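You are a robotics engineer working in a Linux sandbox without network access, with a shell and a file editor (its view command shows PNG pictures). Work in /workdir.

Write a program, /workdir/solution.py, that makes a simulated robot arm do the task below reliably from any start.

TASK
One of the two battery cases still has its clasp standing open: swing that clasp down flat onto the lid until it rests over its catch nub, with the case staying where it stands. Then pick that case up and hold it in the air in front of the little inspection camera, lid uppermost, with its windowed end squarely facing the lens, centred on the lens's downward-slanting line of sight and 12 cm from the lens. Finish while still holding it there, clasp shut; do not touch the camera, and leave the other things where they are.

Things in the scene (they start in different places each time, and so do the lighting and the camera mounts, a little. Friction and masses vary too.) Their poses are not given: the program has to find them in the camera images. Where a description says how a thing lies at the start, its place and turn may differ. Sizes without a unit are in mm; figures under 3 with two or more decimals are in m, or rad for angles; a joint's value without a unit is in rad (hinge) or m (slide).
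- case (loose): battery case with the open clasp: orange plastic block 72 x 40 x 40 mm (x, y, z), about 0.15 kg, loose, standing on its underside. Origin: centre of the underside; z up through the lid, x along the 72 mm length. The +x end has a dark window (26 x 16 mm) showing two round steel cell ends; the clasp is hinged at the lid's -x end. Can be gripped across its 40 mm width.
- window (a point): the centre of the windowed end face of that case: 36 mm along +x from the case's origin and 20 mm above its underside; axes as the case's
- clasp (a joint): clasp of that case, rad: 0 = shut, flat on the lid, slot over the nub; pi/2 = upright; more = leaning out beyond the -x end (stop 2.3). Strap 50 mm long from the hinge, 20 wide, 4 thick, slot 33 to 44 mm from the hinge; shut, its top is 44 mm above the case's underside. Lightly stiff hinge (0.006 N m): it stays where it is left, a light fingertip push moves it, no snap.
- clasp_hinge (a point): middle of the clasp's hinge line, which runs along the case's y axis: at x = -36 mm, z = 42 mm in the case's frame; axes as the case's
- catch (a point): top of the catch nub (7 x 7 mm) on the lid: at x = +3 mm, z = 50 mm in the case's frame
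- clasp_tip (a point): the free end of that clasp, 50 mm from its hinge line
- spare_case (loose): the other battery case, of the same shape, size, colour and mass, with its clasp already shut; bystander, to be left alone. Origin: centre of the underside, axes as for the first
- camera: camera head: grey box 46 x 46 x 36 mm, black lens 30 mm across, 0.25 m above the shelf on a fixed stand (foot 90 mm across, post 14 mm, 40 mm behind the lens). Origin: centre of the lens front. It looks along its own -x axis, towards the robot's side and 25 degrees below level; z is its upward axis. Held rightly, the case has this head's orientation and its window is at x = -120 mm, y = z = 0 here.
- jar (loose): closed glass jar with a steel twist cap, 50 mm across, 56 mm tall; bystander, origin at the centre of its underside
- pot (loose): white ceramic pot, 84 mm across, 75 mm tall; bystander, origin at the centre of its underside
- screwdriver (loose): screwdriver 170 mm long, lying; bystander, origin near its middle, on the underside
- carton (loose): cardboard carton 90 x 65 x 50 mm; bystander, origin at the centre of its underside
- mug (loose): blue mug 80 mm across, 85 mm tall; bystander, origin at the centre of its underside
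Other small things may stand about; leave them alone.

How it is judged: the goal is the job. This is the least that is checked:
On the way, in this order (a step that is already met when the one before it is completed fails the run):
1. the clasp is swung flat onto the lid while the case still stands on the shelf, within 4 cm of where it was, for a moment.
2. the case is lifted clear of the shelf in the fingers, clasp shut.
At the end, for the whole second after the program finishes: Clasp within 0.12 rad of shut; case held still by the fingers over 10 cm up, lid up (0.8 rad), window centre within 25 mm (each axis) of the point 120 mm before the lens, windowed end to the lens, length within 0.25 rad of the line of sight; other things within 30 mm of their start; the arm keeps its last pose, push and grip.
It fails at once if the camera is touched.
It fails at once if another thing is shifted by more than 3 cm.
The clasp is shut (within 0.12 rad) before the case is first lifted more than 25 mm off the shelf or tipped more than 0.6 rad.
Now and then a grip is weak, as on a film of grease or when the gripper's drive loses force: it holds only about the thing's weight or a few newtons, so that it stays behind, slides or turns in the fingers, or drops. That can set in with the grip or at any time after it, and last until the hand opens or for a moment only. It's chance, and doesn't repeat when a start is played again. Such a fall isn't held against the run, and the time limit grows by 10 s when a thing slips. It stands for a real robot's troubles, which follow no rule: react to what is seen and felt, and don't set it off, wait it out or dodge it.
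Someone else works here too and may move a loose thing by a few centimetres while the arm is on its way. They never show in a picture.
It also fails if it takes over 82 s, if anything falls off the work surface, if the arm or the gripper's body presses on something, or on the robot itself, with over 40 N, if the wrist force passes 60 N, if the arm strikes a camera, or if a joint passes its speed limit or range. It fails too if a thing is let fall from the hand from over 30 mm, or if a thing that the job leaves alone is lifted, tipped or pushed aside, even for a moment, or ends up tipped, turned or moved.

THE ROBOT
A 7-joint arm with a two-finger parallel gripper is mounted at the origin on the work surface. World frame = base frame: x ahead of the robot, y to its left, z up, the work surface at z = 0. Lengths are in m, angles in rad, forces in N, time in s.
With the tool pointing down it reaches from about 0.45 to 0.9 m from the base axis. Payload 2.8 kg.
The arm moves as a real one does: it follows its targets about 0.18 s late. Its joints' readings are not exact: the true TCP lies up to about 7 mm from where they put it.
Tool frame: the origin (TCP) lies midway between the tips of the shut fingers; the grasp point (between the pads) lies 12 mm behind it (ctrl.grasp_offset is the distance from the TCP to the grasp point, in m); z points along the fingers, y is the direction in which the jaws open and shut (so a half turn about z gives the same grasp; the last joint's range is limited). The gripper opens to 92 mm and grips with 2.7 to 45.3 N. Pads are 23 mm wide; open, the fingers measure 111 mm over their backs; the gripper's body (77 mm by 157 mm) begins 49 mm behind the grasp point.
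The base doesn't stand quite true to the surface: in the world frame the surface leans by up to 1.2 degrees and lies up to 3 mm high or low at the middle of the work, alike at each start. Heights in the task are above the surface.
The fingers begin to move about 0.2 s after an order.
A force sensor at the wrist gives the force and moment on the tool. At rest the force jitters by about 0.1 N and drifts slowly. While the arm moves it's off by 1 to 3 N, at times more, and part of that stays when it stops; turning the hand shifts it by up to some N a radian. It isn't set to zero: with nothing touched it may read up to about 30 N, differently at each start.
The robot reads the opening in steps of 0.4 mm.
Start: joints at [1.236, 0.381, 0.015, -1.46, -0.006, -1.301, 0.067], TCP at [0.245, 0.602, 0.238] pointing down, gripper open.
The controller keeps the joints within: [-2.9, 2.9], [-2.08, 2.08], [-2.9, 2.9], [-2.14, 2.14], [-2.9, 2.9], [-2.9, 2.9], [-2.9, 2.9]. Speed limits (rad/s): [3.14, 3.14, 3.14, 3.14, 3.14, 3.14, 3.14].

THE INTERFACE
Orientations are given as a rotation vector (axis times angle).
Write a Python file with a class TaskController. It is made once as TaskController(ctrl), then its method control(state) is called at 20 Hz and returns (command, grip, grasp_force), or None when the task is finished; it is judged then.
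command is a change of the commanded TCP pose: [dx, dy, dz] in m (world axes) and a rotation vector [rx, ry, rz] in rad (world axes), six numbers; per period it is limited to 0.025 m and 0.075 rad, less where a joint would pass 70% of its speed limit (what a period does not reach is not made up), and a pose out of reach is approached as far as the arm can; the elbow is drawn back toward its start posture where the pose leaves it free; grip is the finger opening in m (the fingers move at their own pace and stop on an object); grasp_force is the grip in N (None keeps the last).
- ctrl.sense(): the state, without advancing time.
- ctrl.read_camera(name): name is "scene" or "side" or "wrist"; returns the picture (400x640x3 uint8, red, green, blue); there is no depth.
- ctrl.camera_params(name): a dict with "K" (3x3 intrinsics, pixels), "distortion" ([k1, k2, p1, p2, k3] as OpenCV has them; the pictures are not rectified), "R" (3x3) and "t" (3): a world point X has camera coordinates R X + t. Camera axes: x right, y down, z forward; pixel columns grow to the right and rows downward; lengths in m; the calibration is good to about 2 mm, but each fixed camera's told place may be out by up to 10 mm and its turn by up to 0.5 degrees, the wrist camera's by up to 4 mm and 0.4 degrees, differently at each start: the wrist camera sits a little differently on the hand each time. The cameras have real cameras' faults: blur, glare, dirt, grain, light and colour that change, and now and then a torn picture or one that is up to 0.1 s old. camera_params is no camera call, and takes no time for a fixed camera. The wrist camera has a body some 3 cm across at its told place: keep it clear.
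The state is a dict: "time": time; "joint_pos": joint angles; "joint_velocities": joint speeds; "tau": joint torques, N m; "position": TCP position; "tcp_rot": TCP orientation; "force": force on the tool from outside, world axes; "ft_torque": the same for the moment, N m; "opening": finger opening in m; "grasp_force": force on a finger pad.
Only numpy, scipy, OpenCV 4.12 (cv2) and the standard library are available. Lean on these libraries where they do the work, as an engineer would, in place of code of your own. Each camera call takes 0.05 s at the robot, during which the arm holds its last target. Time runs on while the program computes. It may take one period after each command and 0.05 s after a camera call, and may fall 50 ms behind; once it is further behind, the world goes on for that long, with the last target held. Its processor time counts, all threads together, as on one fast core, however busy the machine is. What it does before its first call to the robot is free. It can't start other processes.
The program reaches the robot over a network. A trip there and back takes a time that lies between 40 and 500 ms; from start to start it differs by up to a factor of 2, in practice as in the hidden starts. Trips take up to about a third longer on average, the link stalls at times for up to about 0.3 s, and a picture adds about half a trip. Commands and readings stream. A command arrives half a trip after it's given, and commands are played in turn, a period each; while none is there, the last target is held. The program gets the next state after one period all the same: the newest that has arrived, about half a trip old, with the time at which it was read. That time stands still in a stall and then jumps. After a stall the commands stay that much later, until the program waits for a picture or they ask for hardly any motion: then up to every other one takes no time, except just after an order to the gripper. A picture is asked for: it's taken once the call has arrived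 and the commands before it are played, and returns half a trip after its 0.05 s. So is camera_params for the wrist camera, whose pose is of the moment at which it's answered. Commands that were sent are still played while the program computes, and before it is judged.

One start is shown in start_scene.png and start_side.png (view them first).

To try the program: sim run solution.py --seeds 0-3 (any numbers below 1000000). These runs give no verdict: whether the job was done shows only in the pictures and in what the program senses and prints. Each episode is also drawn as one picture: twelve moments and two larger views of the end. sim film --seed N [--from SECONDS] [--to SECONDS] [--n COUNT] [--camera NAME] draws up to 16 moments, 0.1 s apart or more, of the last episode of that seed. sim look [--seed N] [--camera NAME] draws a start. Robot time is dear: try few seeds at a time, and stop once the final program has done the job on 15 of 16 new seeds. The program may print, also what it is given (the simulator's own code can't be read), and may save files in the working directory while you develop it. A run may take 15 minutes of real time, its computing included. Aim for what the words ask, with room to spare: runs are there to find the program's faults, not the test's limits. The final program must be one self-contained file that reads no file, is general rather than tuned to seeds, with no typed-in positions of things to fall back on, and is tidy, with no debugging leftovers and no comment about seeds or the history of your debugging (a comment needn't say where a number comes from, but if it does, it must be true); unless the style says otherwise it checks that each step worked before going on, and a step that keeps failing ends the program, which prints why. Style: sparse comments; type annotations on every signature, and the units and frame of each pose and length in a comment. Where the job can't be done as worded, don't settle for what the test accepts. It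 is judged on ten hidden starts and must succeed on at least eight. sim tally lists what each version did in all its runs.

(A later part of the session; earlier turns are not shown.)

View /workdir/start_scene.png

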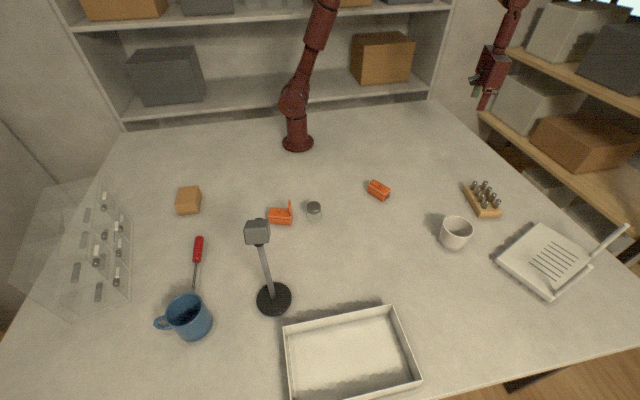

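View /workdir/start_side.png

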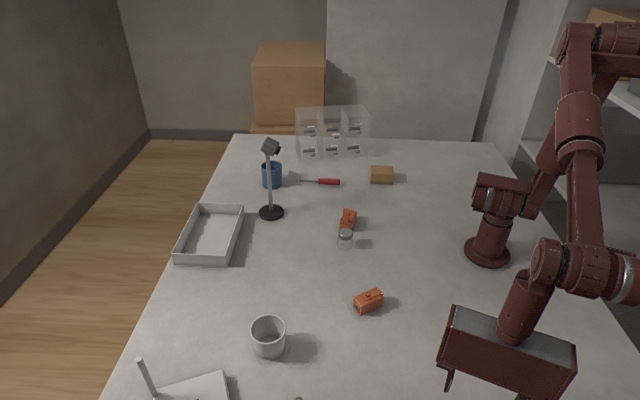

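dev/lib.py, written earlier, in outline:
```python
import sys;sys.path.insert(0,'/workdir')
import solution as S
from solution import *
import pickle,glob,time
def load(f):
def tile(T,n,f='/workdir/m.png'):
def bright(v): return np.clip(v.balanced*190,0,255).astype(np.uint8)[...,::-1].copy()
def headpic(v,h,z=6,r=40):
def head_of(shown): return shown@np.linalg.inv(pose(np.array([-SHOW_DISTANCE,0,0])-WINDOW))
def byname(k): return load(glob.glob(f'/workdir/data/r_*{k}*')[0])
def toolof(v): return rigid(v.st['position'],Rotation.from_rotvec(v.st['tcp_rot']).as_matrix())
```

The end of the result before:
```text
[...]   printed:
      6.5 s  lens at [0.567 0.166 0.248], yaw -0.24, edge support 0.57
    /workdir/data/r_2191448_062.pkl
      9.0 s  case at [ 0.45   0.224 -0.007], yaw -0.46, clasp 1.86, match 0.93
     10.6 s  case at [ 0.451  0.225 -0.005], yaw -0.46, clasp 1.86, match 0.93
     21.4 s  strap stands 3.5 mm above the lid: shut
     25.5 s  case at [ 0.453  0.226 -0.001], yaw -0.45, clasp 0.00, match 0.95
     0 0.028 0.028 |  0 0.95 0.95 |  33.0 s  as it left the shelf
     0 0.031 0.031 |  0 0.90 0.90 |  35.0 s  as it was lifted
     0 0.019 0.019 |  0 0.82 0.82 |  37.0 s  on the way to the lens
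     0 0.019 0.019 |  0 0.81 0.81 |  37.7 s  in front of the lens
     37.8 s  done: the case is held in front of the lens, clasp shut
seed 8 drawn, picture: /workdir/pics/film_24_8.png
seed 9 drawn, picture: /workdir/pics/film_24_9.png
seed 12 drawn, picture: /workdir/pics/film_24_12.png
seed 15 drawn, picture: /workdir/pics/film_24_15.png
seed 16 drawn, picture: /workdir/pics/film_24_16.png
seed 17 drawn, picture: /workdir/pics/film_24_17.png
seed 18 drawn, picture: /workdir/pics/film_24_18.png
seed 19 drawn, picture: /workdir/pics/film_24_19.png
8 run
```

```bash
cd /workdir; python3 - <<'E'
import sys;sys.path.insert(0,'dev')
from lib import *
T=[]
for k,I in (('2190524_575',(6,8,15,17)),('2191023_334',(6,7,8)),('2191448_062',(7,)),('2190513_464',(6,9)),('2191008_600',(6,9))):
    V=byname(k)[0];T+=[crop(V[i],(343,225),48,5) for i in I]
tile(T,4)
E
```

View /workdir/m.png

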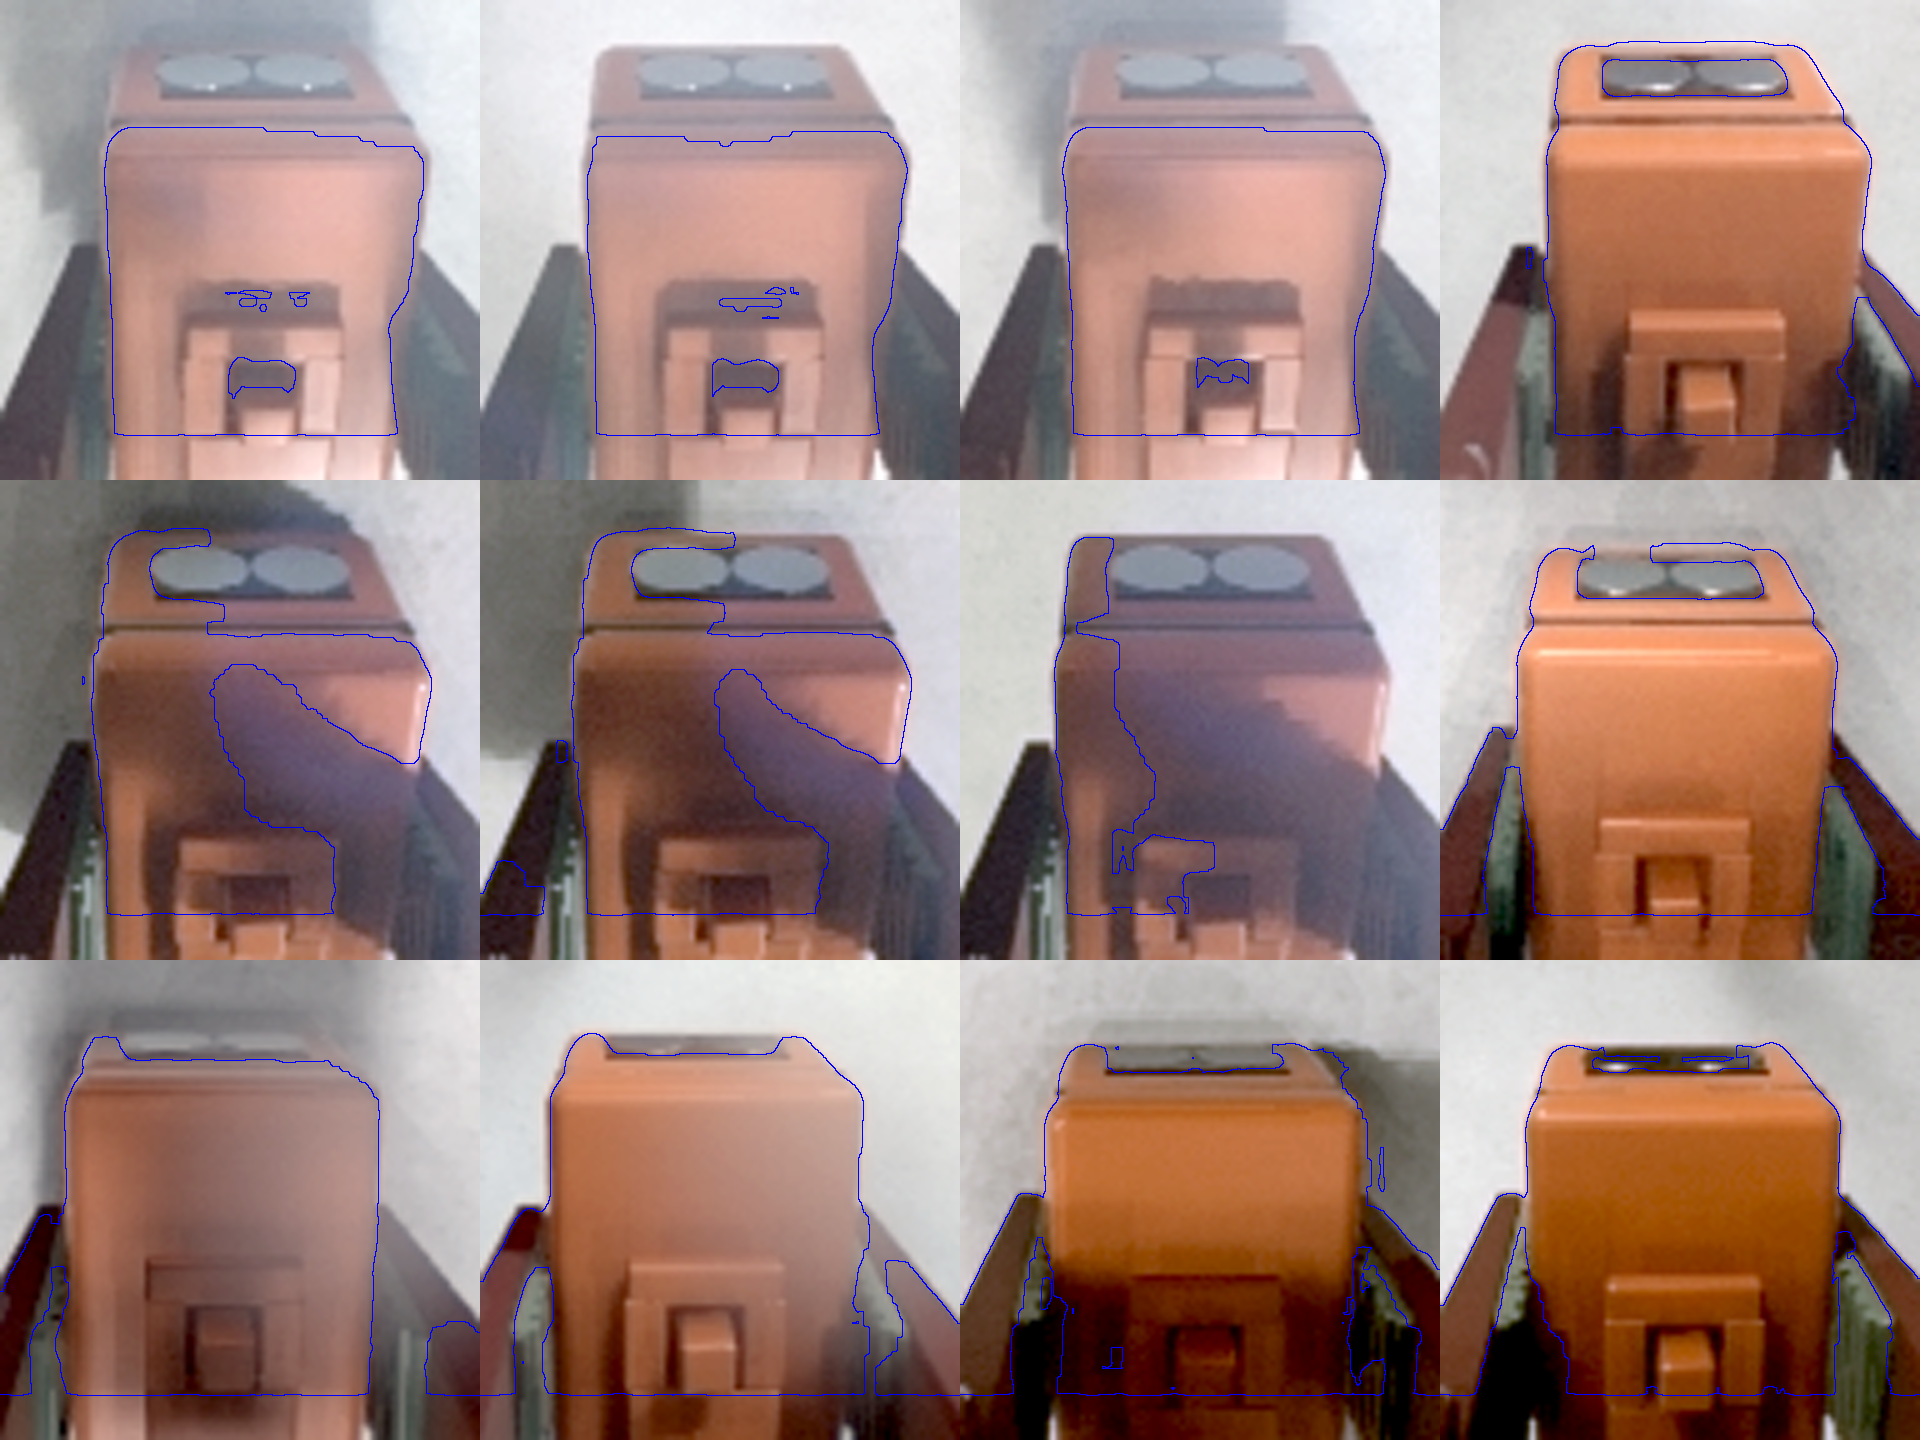

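```bash
cd /workdir; cat > dev/t7.py <<'E'
import sys;sys.path.insert(0,'dev')
from lib import *
def E(v): return edge_strength(v,0.6)[...,1:].copy()
def C(v):
    r,g,b=cv2.split(cv2.GaussianBlur(v.balanced,(0,0),0.7));s=(r-b)/(r+.05)
    d=cv2.merge([cv2.Sobel(s,-1,1,0),cv2.Sobel(s,-1,0,1)]);return d/(np.linalg.norm(d,axis=2,keepdims=True)+.5)
for i in range(-int(sys.argv[1]),0):
  V,log,rep,shown,post=load(i);ref=None;n=0
  for v in V[4:]:
    if v.name!='wrist':continue
    if abs(v.st['opening']-.04)>.005: ref=None;continue
    v.usable[200:264]=1
    if ref is None: ref=v;e=toolof(v)@np.linalg.inv(tool_pose((0,0,.027),0,-float(np.arcsin(toolof(v)[2,0]))*-1)@pose((0,0,.0115)));k=0;continue
    k+=1
    if k==4 or (k==1 and v.st['time']>40):continue
    o='%d %d '%(i,k)
    for patch,f,hr in ((WINDOW_PATCH,E,3),(WINDOW_PATCH,C,3),(CATCH_PATCH,E,4)):
        c=ref.project(apply(e,patch));(l,t),(r,b)=c.min(0).astype(int)-[0,hr],c.max(0).astype(int)
        s=cv2.matchTemplate(f(v)[t-20:b+20,l-1:r+1],f(ref)[t:b,l:r],cv2.TM_CCOEFF_NORMED).max(1)
        o+='| %3d near %.2f far %.2f '%(np.argmax(s)-20,s[19:22].max(),max(s[:18].max(),s[23:].max()))
    print(o)
E
python3 dev/t7.py 19
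```

```text
-19 1 |   0 near 0.88 far 0.50 |   0 near 0.97 far 0.34 |   0 near 0.93 far 0.41 
-19 2 |   1 near 0.65 far 0.53 |   0 near 0.59 far 0.42 |   0 near 0.53 far 0.16 
-19 3 |   1 near 0.65 far 0.53 |   0 near 0.59 far 0.42 |   0 near 0.54 far 0.16 
-18 1 |   0 near 0.79 far 0.41 |   0 near 0.94 far 0.40 |   0 near 0.65 far 0.37 
-18 2 |   0 near 0.58 far 0.38 |   0 near 0.91 far 0.42 |   0 near 0.58 far 0.38 
-18 3 |   4 near 0.46 far 0.50 |   0 near 0.80 far 0.42 |  -1 near 0.47 far 0.36 
-17 1 |   0 near 0.98 far 0.61 |   0 near 1.00 far 0.42 |   0 near 0.99 far 0.58 
-17 2 |   0 near 0.85 far 0.60 |   0 near 0.92 far 0.51 |   0 near 0.97 far 0.53 
-17 3 |   5 near 0.59 far 0.60 |  -1 near 0.64 far 0.48 |  -1 near 0.54 far 0.48 
-16 1 |   0 near 0.91 far 0.57 |   0 near 0.99 far 0.50 |   0 near 0.96 far 0.64 
-16 2 |   0 near 0.82 far 0.62 |   0 near 0.96 far 0.53 |   0 near 0.92 far 0.64 
-16 3 |   1 near 0.59 far 0.53 |   0 near 0.82 far 0.44 |  -1 near 0.68 far 0.63 
-15 1 |   0 near 0.84 far 0.61 |   0 near 0.98 far 0.43 |   0 near 0.98 far 0.56 
-15 2 |   0 near 0.81 far 0.60 |   0 near 0.97 far 0.43 |   0 near 0.95 far 0.54 
-15 3 |   2 near 0.61 far 0.61 |   1 near 0.62 far 0.49 |  -1 near 0.56 far 0.51 
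-12 1 |  -6 near 0.49 far 0.68 |  -6 near 0.48 far 0.77 | -11 near 0.20 far 0.45 
-12 2 |   0 near 0.78 far 0.58 |   0 near 0.95 far 0.53 |   0 near 0.86 far 0.49 
-12 3 |   3 near 0.49 far 0.52 |   0 near 0.59 far 0.31 |   0 near 0.54 far 0.40 
-12 2 |   0 near 0.74 far 0.55 |   0 near 0.93 far 0.49 |   0 near 0.89 far 0.50 
-12 3 |   4 near 0.47 far 0.52 |   0 near 0.62 far 0.33 |   0 near 0.51 far 0.41 
-11 1 |   0 near 0.94 far 0.64 |   0 near 0.99 far 0.55 |   0 near 0.99 far 0.64 
-11 2 |   0 near 0.83 far 0.62 |   0 near 0.97 far 0.57 |   0 near 0.97 far 0.64 
-11 3 |   0 near 0.63 far 0.51 |   0 near 0.78 far 0.58 |   0 near 0.70 far 0.59 
-10 1 |   0 near 0.84 far 0.59 |   0 near 0.96 far 0.49 |   0 near 0.95 far 0.59 
-10 2 |   0 near 0.78 far 0.59 |   0 near 0.95 far 0.51 |   0 near 0.90 far 0.56 
-10 3 |   4 near 0.58 far 0.59 |   0 near 0.79 far 0.44 |  -2 near 0.57 far 0.56 
-8 1 |   0 near 0.92 far 0.64 |   0 near 0.97 far 0.59 |   0 near 0.98 far 0.41 
-8 2 |   0 near 0.74 far 0.52 |   0 near 0.94 far 0.65 |   0 near 0.92 far 0.40 
-8 3 |   0 near 0.53 far 0.49 |  -2 near 0.79 far 0.78 |   0 near 0.57 far 0.41 
-7 1 |   0 near 0.79 far 0.50 |   0 near 0.97 far 0.49 |   0 near 0.95 far 0.59 
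-7 2 |   0 near 0.75 far 0.56 |   0 near 0.93 far 0.50 |   0 near 0.89 far 0.56 
-7 3 |   5 near 0.49 far 0.51 |   0 near 0.64 far 0.33 |   0 near 0.62 far 0.49 
-6 1 |   0 near 0.88 far 0.51 |   0 near 0.95 far 0.35 |   0 near 0.99 far 0.54 
-6 2 |   0 near 0.67 far 0.49 |   0 near 0.87 far 0.33 |   0 near 0.96 far 0.56 
-6 2 |   0 near 0.70 far 0.52 |   0 near 0.90 far 0.31 |   0 near 0.95 far 0.53 
-6 2 |   0 near 0.70 far 0.52 |   0 near 0.90 far 0.32 |   0 near 0.96 far 0.49 
-6 3 |   0 near 0.65 far 0.54 |   0 near 0.68 far 0.42 |   1 near 0.53 far 0.45 
-5 1 |   0 near 0.78 far 0.52 |   0 near 0.97 far 0.41 |   0 near 0.97 far 0.60 
-5 2 |   0 near 0.70 far 0.59 |   0 near 0.92 far 0.41 |   0 near 0.89 far 0.59 
-5 3 |   4 near 0.46 far 0.51 |   0 near 0.62 far 0.47 |   0 near 0.70 far 0.59 
-4 2 |   0 near 0.82 far 0.49 |   0 near 0.95 far 0.33 |   0 near 0.98 far 0.56 
-4 3 |   0 near 0.77 far 0.49 |   0 near 0.88 far 0.40 |  -1 near 0.80 far 0.62 
-3 1 |   0 near 0.93 far 0.55 |   0 near 0.95 far 0.33 |   0 near 0.95 far 0.59 
-3 2 |   0 near 0.84 far 0.58 |   0 near 0.91 far 0.35 |   0 near 0.92 far 0.58 
-3 3 |   0 near 0.59 far 0.47 |  -3 near 0.32 far 0.44 |   0 near 0.68 far 0.55 
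-2 1 |   0 near 0.83 far 0.50 |   0 near 0.91 far 0.34 |   0 near 0.96 far 0.46 
-2 2 |   0 near 0.73 far 0.45 |   0 near 0.76 far 0.32 |   0 near 0.90 far 0.43 
-2 2 |   0 near 0.75 far 0.47 |   0 near 0.75 far 0.34 |   0 near 0.90 far 0.42 
-2 2 |   0 near 0.75 far 0.47 |   0 near 0.74 far 0.31 |   0 near 0.90 far 0.43 
-1 1 |   0 near 0.95 far 0.51 |   0 near 0.99 far 0.29 |   0 near 0.95 far 0.62 
-1 2 |   0 near 0.88 far 0.49 |   0 near 0.98 far 0.32 |   0 near 0.89 far 0.61 
-1 3 |   0 near 0.87 far 0.54 |   0 near 0.92 far 0.37 |   0 near 0.82 far 0.60
```

```bash
cd /workdir; python3 - <<'E'
import sys;sys.path.insert(0,'dev')
from lib import *
for k,t,p in (('2190524_893',8.5,(.478,.19)),('2190524_575',8.2,(.442,.269)),('2187828_600',7.0,(.541,-.174)),('2190992_515',5.4,(.499,-.137)),('2191023_334',8.1,(.516,.284))):
    V,log,*_=byname(k);s=min(log,key=lambda l:abs(l[0]['time']-t))[0];d=s['position']-[*p,0];print(d,np.linalg.norm(d))
for i in range(-16,0):
    V,log,rep,*_=load(i)
    q=np.array([l[0]['joint_pos'] for l in log]);print(i,'q4min %.2f q7 %.2f %.2f q3 %.2f %.2f'%(q[:,3].min(),q[:,6].min(),q[:,6].max(),q[:,2].min(),q[:,2].max()),end=' ')
    a=Arm.__new__(Arm);a.post=load(i)[4];print('clear %.3f'%min(a.clearance(rigid(l[0]['position'],Rotation.from_rotvec(l[0]['tcp_rot']).as_matrix())) for l in log[::2]))
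E
```

```text
[ 0.0029 -0.1093  0.1513] 0.18667566212799577
[ 0.0029 -0.076   0.1687] 0.18507082919527318
[0.056  0.1314 0.2421] 0.2810704545390088
[0.0091 0.0463 0.2697] 0.273752368711987
[-0.0287 -0.1289  0.1794] 0.22275062347300834
-16 q4min -2.05 q7 -0.21 1.36 q3 -0.67 0.16 clear 0.076
-15 q4min -2.10 q7 -2.49 0.65 q3 -0.63 0.11 clear 0.010
-14 q4min -2.03 q7 -0.16 1.45 q3 -0.71 0.02 clear 0.096
-13 q4min -2.00 q7 -1.77 0.54 q3 -0.72 0.07 clear 0.080
-12 q4min -2.13 q7 -1.60 1.21 q3 -0.78 0.10 clear 0.079
-11 q4min -2.00 q7 -1.13 0.71 q3 -0.38 0.16 clear 0.106
-10 q4min -2.08 q7 -0.94 1.50 q3 -0.63 0.13 clear 0.073
-9 q4min -2.05 q7 -0.42 0.99 q3 -0.48 0.02 clear 0.095
-8 q4min -2.08 q7 -1.93 0.88 q3 -0.46 0.03 clear 0.094
-7 q4min -2.13 q7 -1.52 1.22 q3 -0.74 0.10 clear 0.080
-6 q4min -2.05 q7 -1.79 0.54 q3 -0.72 0.07 clear 0.066
-5 q4min -2.08 q7 -0.16 1.91 q3 -0.54 0.02 clear 0.077
-4 q4min -2.10 q7 -1.68 1.53 q3 -0.84 0.02 clear 0.036
-3 q4min -2.00 q7 -0.21 1.71 q3 -0.44 0.04 clear 0.093
-2 q4min -2.04 q7 -0.94 0.73 q3 -0.87 0.18 clear 0.085
-1 q4min -2.11 q7 -0.76 1.08 q3 -0.76 0.02 clear 0.012
```

```bash
cd /workdir; python3 - <<'E'
import sys;sys.path.insert(0,'dev')
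from lib import *
for i in (-15,-1,-4):
    V,log,rep,shown,post=load(i);a=Arm.__new__(Arm);a.post=post;print(post,[(round(t),r[:22]) for t,r in rep])
    for l in log[::5]:
        T=rigid(l[0]['position'],Rotation.from_rotvec(l[0]['tcp_rot']).as_matrix());c=a.clearance(T)
        if c<0.04:
            H=S.HAND.copy();cs=[]
            for k in range(5): S.HAND=H[k:k+1];cs.append(a.clearance(T))
            S.HAND=H;print('%.1f'%l[0]['time'],T[:3,3].round(3),'%.2f %.2f'%(heading(T),T[2,0]),np.round(cs,3))
E
```

```text
[0.7005 0.0072] [(6, 'lens at [0.661 0.015 0'), (9, 'case at [ 0.537 -0.051'), (19, 'strap stands 4.4 mm ab'), (23, 'case at [ 0.542 -0.052'), (30, 'as it left the shelf'), (31, 'as it was lifted'), (36, 'on the way to the lens'), (36, 'in front of the lens'), (36, 'done: the case is held')]
10.0 [ 0.557 -0.075  0.115] 0.92 0.00 [0.118 0.076 0.035 0.075 0.093]
10.3 [ 0.595 -0.098  0.106] 0.92 0.00 [0.119 0.072 0.014 0.067 0.083]
10.6 [ 0.602 -0.101  0.104] 0.92 0.00 [0.119 0.07  0.012 0.065 0.08 ]
10.8 [ 0.603 -0.1    0.104] 0.92 0.00 [0.119 0.069 0.011 0.064 0.079]
11.1 [ 0.604 -0.101  0.102] 0.92 0.00 [0.119 0.068 0.01  0.063 0.078]
11.1 [ 0.604 -0.101  0.101] 0.92 0.00 [0.12  0.069 0.011 0.064 0.077]
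11.6 [ 0.603 -0.101  0.083] 0.92 0.00 [0.121 0.071 0.012 0.064 0.065]
11.8 [ 0.603 -0.101  0.072] 0.92 0.00 [0.121 0.073 0.015 0.064 0.058]
12.1 [ 0.602 -0.1    0.067] 0.92 0.00 [0.121 0.074 0.016 0.064 0.056]
12.3 [ 0.597 -0.098  0.066] 0.92 -0.00 [0.122 0.076 0.018 0.065 0.055]
12.6 [ 0.587 -0.09   0.071] 0.92 0.00 [0.122 0.074 0.018 0.065 0.058]
12.8 [ 0.576 -0.08   0.074] 0.92 0.00 [0.121 0.073 0.022 0.065 0.06 ]
13.0 [ 0.57  -0.075  0.073] 0.92 0.00 [0.121 0.073 0.026 0.066 0.059]
13.3 [ 0.556 -0.065  0.062] 0.92 0.00 [0.122 0.076 0.039 0.07  0.054]
21.8 [ 0.537 -0.05   0.092] 2.40 -0.00 [0.108 0.033 0.136 0.082 0.08 ]
22.1 [ 0.538 -0.051  0.092] 2.48 -0.00 [0.109 0.03  0.138 0.08  0.077]
22.8 [ 0.538 -0.051  0.09 ] 2.49 0.00 [0.109 0.03  0.138 0.079 0.075]
23.1 [ 0.538 -0.051  0.09 ] 2.49 0.00 [0.109 0.03  0.138 0.079 0.075]
23.3 [ 0.542 -0.051  0.079] 2.48 -0.01 [0.105 0.03  0.136 0.078 0.068]
23.6 [ 0.543 -0.052  0.056] 2.47 -0.03 [0.104 0.04  0.14  0.079 0.057]
30.3 [ 0.543 -0.052  0.067] 2.47 -0.04 [0.104 0.034 0.138 0.079 0.063]
30.6 [ 0.544 -0.052  0.117] 2.47 -0.04 [0.098 0.027 0.135 0.078 0.096]
30.8 [ 0.543 -0.052  0.137] 2.47 -0.04 [0.087 0.027 0.135 0.081 0.112]
31.5 [ 0.543 -0.053  0.14 ] 2.47 -0.04 [0.086 0.027 0.135 0.081 0.114]
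31.8 [ 0.543 -0.053  0.141] 2.46 -0.04 [0.085 0.027 0.135 0.082 0.115]
32.0 [ 0.543 -0.049  0.144] 2.36 -0.02 [0.081 0.028 0.13  0.082 0.117]
32.2 [ 0.541 -0.042  0.146] 2.17 0.01 [0.077 0.035 0.122 0.084 0.122]
33.0 [ 0.539 -0.017  0.156] 1.47 0.12 [0.071 0.037 0.1   0.089 0.135]
[0.6062 0.1562] [(6, 'lens at [0.567 0.166 0'), (9, 'case at [ 0.45   0.224'), (11, 'case at [ 0.451  0.225'), (21, 'strap stands 3.5 mm ab'), (26, 'case at [ 0.453  0.226'), (33, 'as it left the shelf'), (35, 'as it was lifted'), (37, 'on the way to the lens'), (38, 'in front of the lens'), (38, 'done: the case is held')]
19.6 [0.475 0.212 0.049] 1.11 0.00 [0.074 0.037 0.092 0.062 0.046]
22.4 [0.475 0.213 0.069] 1.11 0.00 [0.075 0.026 0.087 0.062 0.055]
22.6 [0.476 0.213 0.081] 1.11 0.00 [0.074 0.021 0.085 0.062 0.062]
22.8 [0.475 0.213 0.081] 1.11 0.00 [0.075 0.021 0.086 0.062 0.063]
23.1 [0.476 0.214 0.082] 1.11 0.00 [0.074 0.021 0.085 0.062 0.063]
23.4 [0.475 0.215 0.083] 1.02 0.00 [0.075 0.021 0.084 0.062 0.064]
23.6 [0.47  0.217 0.085] 0.77 0.00 [0.082 0.022 0.079 0.061 0.062]
23.8 [0.463 0.221 0.088] 0.44 0.01 [0.098 0.039 0.06  0.063 0.06 ]
24.3 [0.45  0.227 0.091] -0.19 0.00 [0.143 0.092 0.037 0.087 0.088]
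26.5 [0.451 0.225 0.055] -0.45 -0.11 [0.14  0.087 0.034 0.066 0.044]
26.8 [0.452 0.226 0.048] -0.44 -0.14 [0.136 0.086 0.036 0.057 0.033]
27.0 [0.453 0.226 0.046] -0.44 -0.14 [0.136 0.086 0.037 0.056 0.032]
27.3 [0.453 0.227 0.045] -0.44 -0.14 [0.136 0.086 0.038 0.056 0.032]
27.5 [0.453 0.226 0.041] -0.44 -0.14 [0.137 0.088 0.041 0.055 0.031]
27.8 [0.453 0.226 0.039] -0.44 -0.14 [0.137 0.089 0.042 0.055 0.03 ]
28.0 [0.453 0.226 0.035] -0.45 -0.14 [0.137 0.091 0.045 0.055 0.03 ]
28.3 [0.453 0.226 0.033] -0.45 -0.14 [0.137 0.093 0.047 0.054 0.029]
28.5 [0.453 0.226 0.029] -0.45 -0.14 [0.137 0.095 0.048 0.054 0.029]
28.7 [0.453 0.226 0.027] -0.45 -0.14 [0.136 0.096 0.047 0.054 0.028]
29.0 [0.453 0.226 0.023] -0.45 -0.14 [0.136 0.099 0.047 0.053 0.028]
29.2 [0.453 0.226 0.02 ] -0.45 -0.14 [0.136 0.1   0.046 0.053 0.028]
29.5 [0.453 0.226 0.017] -0.45 -0.14 [0.136 0.102 0.046 0.053 0.027]
29.8 [0.453 0.226 0.014] -0.45 -0.14 [0.137 0.104 0.046 0.054 0.027]
30.0 [0.453 0.226 0.012] -0.45 -0.14 [0.137 0.105 0.046 0.054 0.026]
30.2 [0.452 0.226 0.012] -0.45 -0.14 [0.137 0.105 0.046 0.054 0.026]
30.5 [0.452 0.226 0.011] -0.45 -0.14 [0.137 0.105 0.046 0.054 0.026]
30.7 [0.452 0.226 0.011] -0.45 -0.14 [0.137 0.105 0.046 0.054 0.026]
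31.0 [0.453 0.226 0.012] -0.45 -0.14 [0.137 0.105 0.046 0.054 0.026]
31.7 [0.453 0.226 0.012] -0.45 -0.14 [0.137 0.105 0.046 0.054 0.026]
32.0 [0.453 0.226 0.013] -0.45 -0.14 [0.136 0.104 0.046 0.054 0.027]
32.2 [0.451 0.225 0.018] -0.45 -0.14 [0.137 0.102 0.047 0.054 0.028]
32.5 [0.452 0.226 0.028] -0.45 -0.14 [0.137 0.096 0.048 0.054 0.029]
33.2 [0.453 0.226 0.03 ] -0.45 -0.14 [0.137 0.094 0.047 0.054 0.029]
33.5 [0.453 0.226 0.031] -0.45 -0.14 [0.137 0.094 0.047 0.054 0.029]
33.7 [0.452 0.226 0.049] -0.45 -0.14 [0.136 0.085 0.036 0.056 0.033]
34.0 [0.453 0.226 0.087] -0.45 -0.14 [0.136 0.073 0.015 0.062 0.052]
34.2 [0.453 0.226 0.124] -0.45 -0.14 [0.122 0.072 0.014 0.067 0.08 ]
34.5 [0.453 0.226 0.139] -0.45 -0.14 [0.116 0.074 0.016 0.069 0.092]
35.2 [0.453 0.226 0.141] -0.45 -0.14 [0.115 0.074 0.016 0.069 0.093]
35.5 [0.454 0.225 0.142] -0.44 -0.13 [0.114 0.074 0.016 0.07  0.095]
35.7 [0.45  0.222 0.145] -0.42 -0.08 [0.117 0.084 0.026 0.08  0.11 ]
[ 0.6516 -0.0314] [(6, 'lens at [ 0.612 -0.028'), (12, 'case at [ 0.526  0.114'), (16, 'case at [0.525 0.12  0'), (19, 'case at [ 0.499 -0.137'), (22, 'case at [ 0.497 -0.137'), (32, 'strap stands 3.4 mm ab'), (36, 'case at [ 0.497 -0.133'), (44, 'as it left the shelf'), (46, 'as it was lifted'), (48, 'on the way to the lens'), (49, 'in front of the lens'), (49, 'done: the case is held')]
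8.8 [0.548 0.106 0.127] 1.67 0.02 [0.11  0.039 0.148 0.077 0.097]
9.2 [0.594 0.105 0.12 ] 1.75 0.00 [0.109 0.038 0.133 0.063 0.09 ]
9.4 [0.598 0.104 0.119] 1.75 0.00 [0.109 0.037 0.132 0.062 0.089]
9.7 [0.599 0.104 0.121] 1.75 0.00 [0.108 0.037 0.132 0.062 0.091]
9.9 [0.598 0.104 0.12 ] 1.75 0.00 [0.108 0.037 0.132 0.062 0.09 ]
10.1 [0.598 0.104 0.12 ] 1.75 0.00 [0.107 0.037 0.132 0.062 0.09 ]
10.4 [0.598 0.104 0.12 ] 1.75 0.00 [0.107 0.036 0.132 0.062 0.09 ]
10.6 [0.598 0.104 0.12 ] 1.75 0.00 [0.107 0.036 0.132 0.062 0.09 ]
10.9 [0.598 0.104 0.12 ] 1.75 0.00 [0.107 0.036 0.132 0.062 0.09 ]
11.2 [0.598 0.104 0.12 ] 1.75 0.00 [0.107 0.036 0.132 0.062 0.09 ]
11.4 [0.598 0.104 0.12 ] 1.75 0.00 [0.107 0.036 0.132 0.062 0.09 ]
11.6 [0.598 0.104 0.12 ] 1.75 0.00 [0.107 0.036 0.132 0.062 0.09 ]
12.5 [0.598 0.104 0.12 ] 1.75 0.00 [0.107 0.036 0.132 0.062 0.09 ]
12.7 [0.597 0.104 0.12 ] 1.75 0.00 [0.108 0.037 0.133 0.062 0.09 ]
13.2 [0.567 0.124 0.12 ] 1.39 0.00 [0.113 0.038 0.152 0.082 0.097]
```

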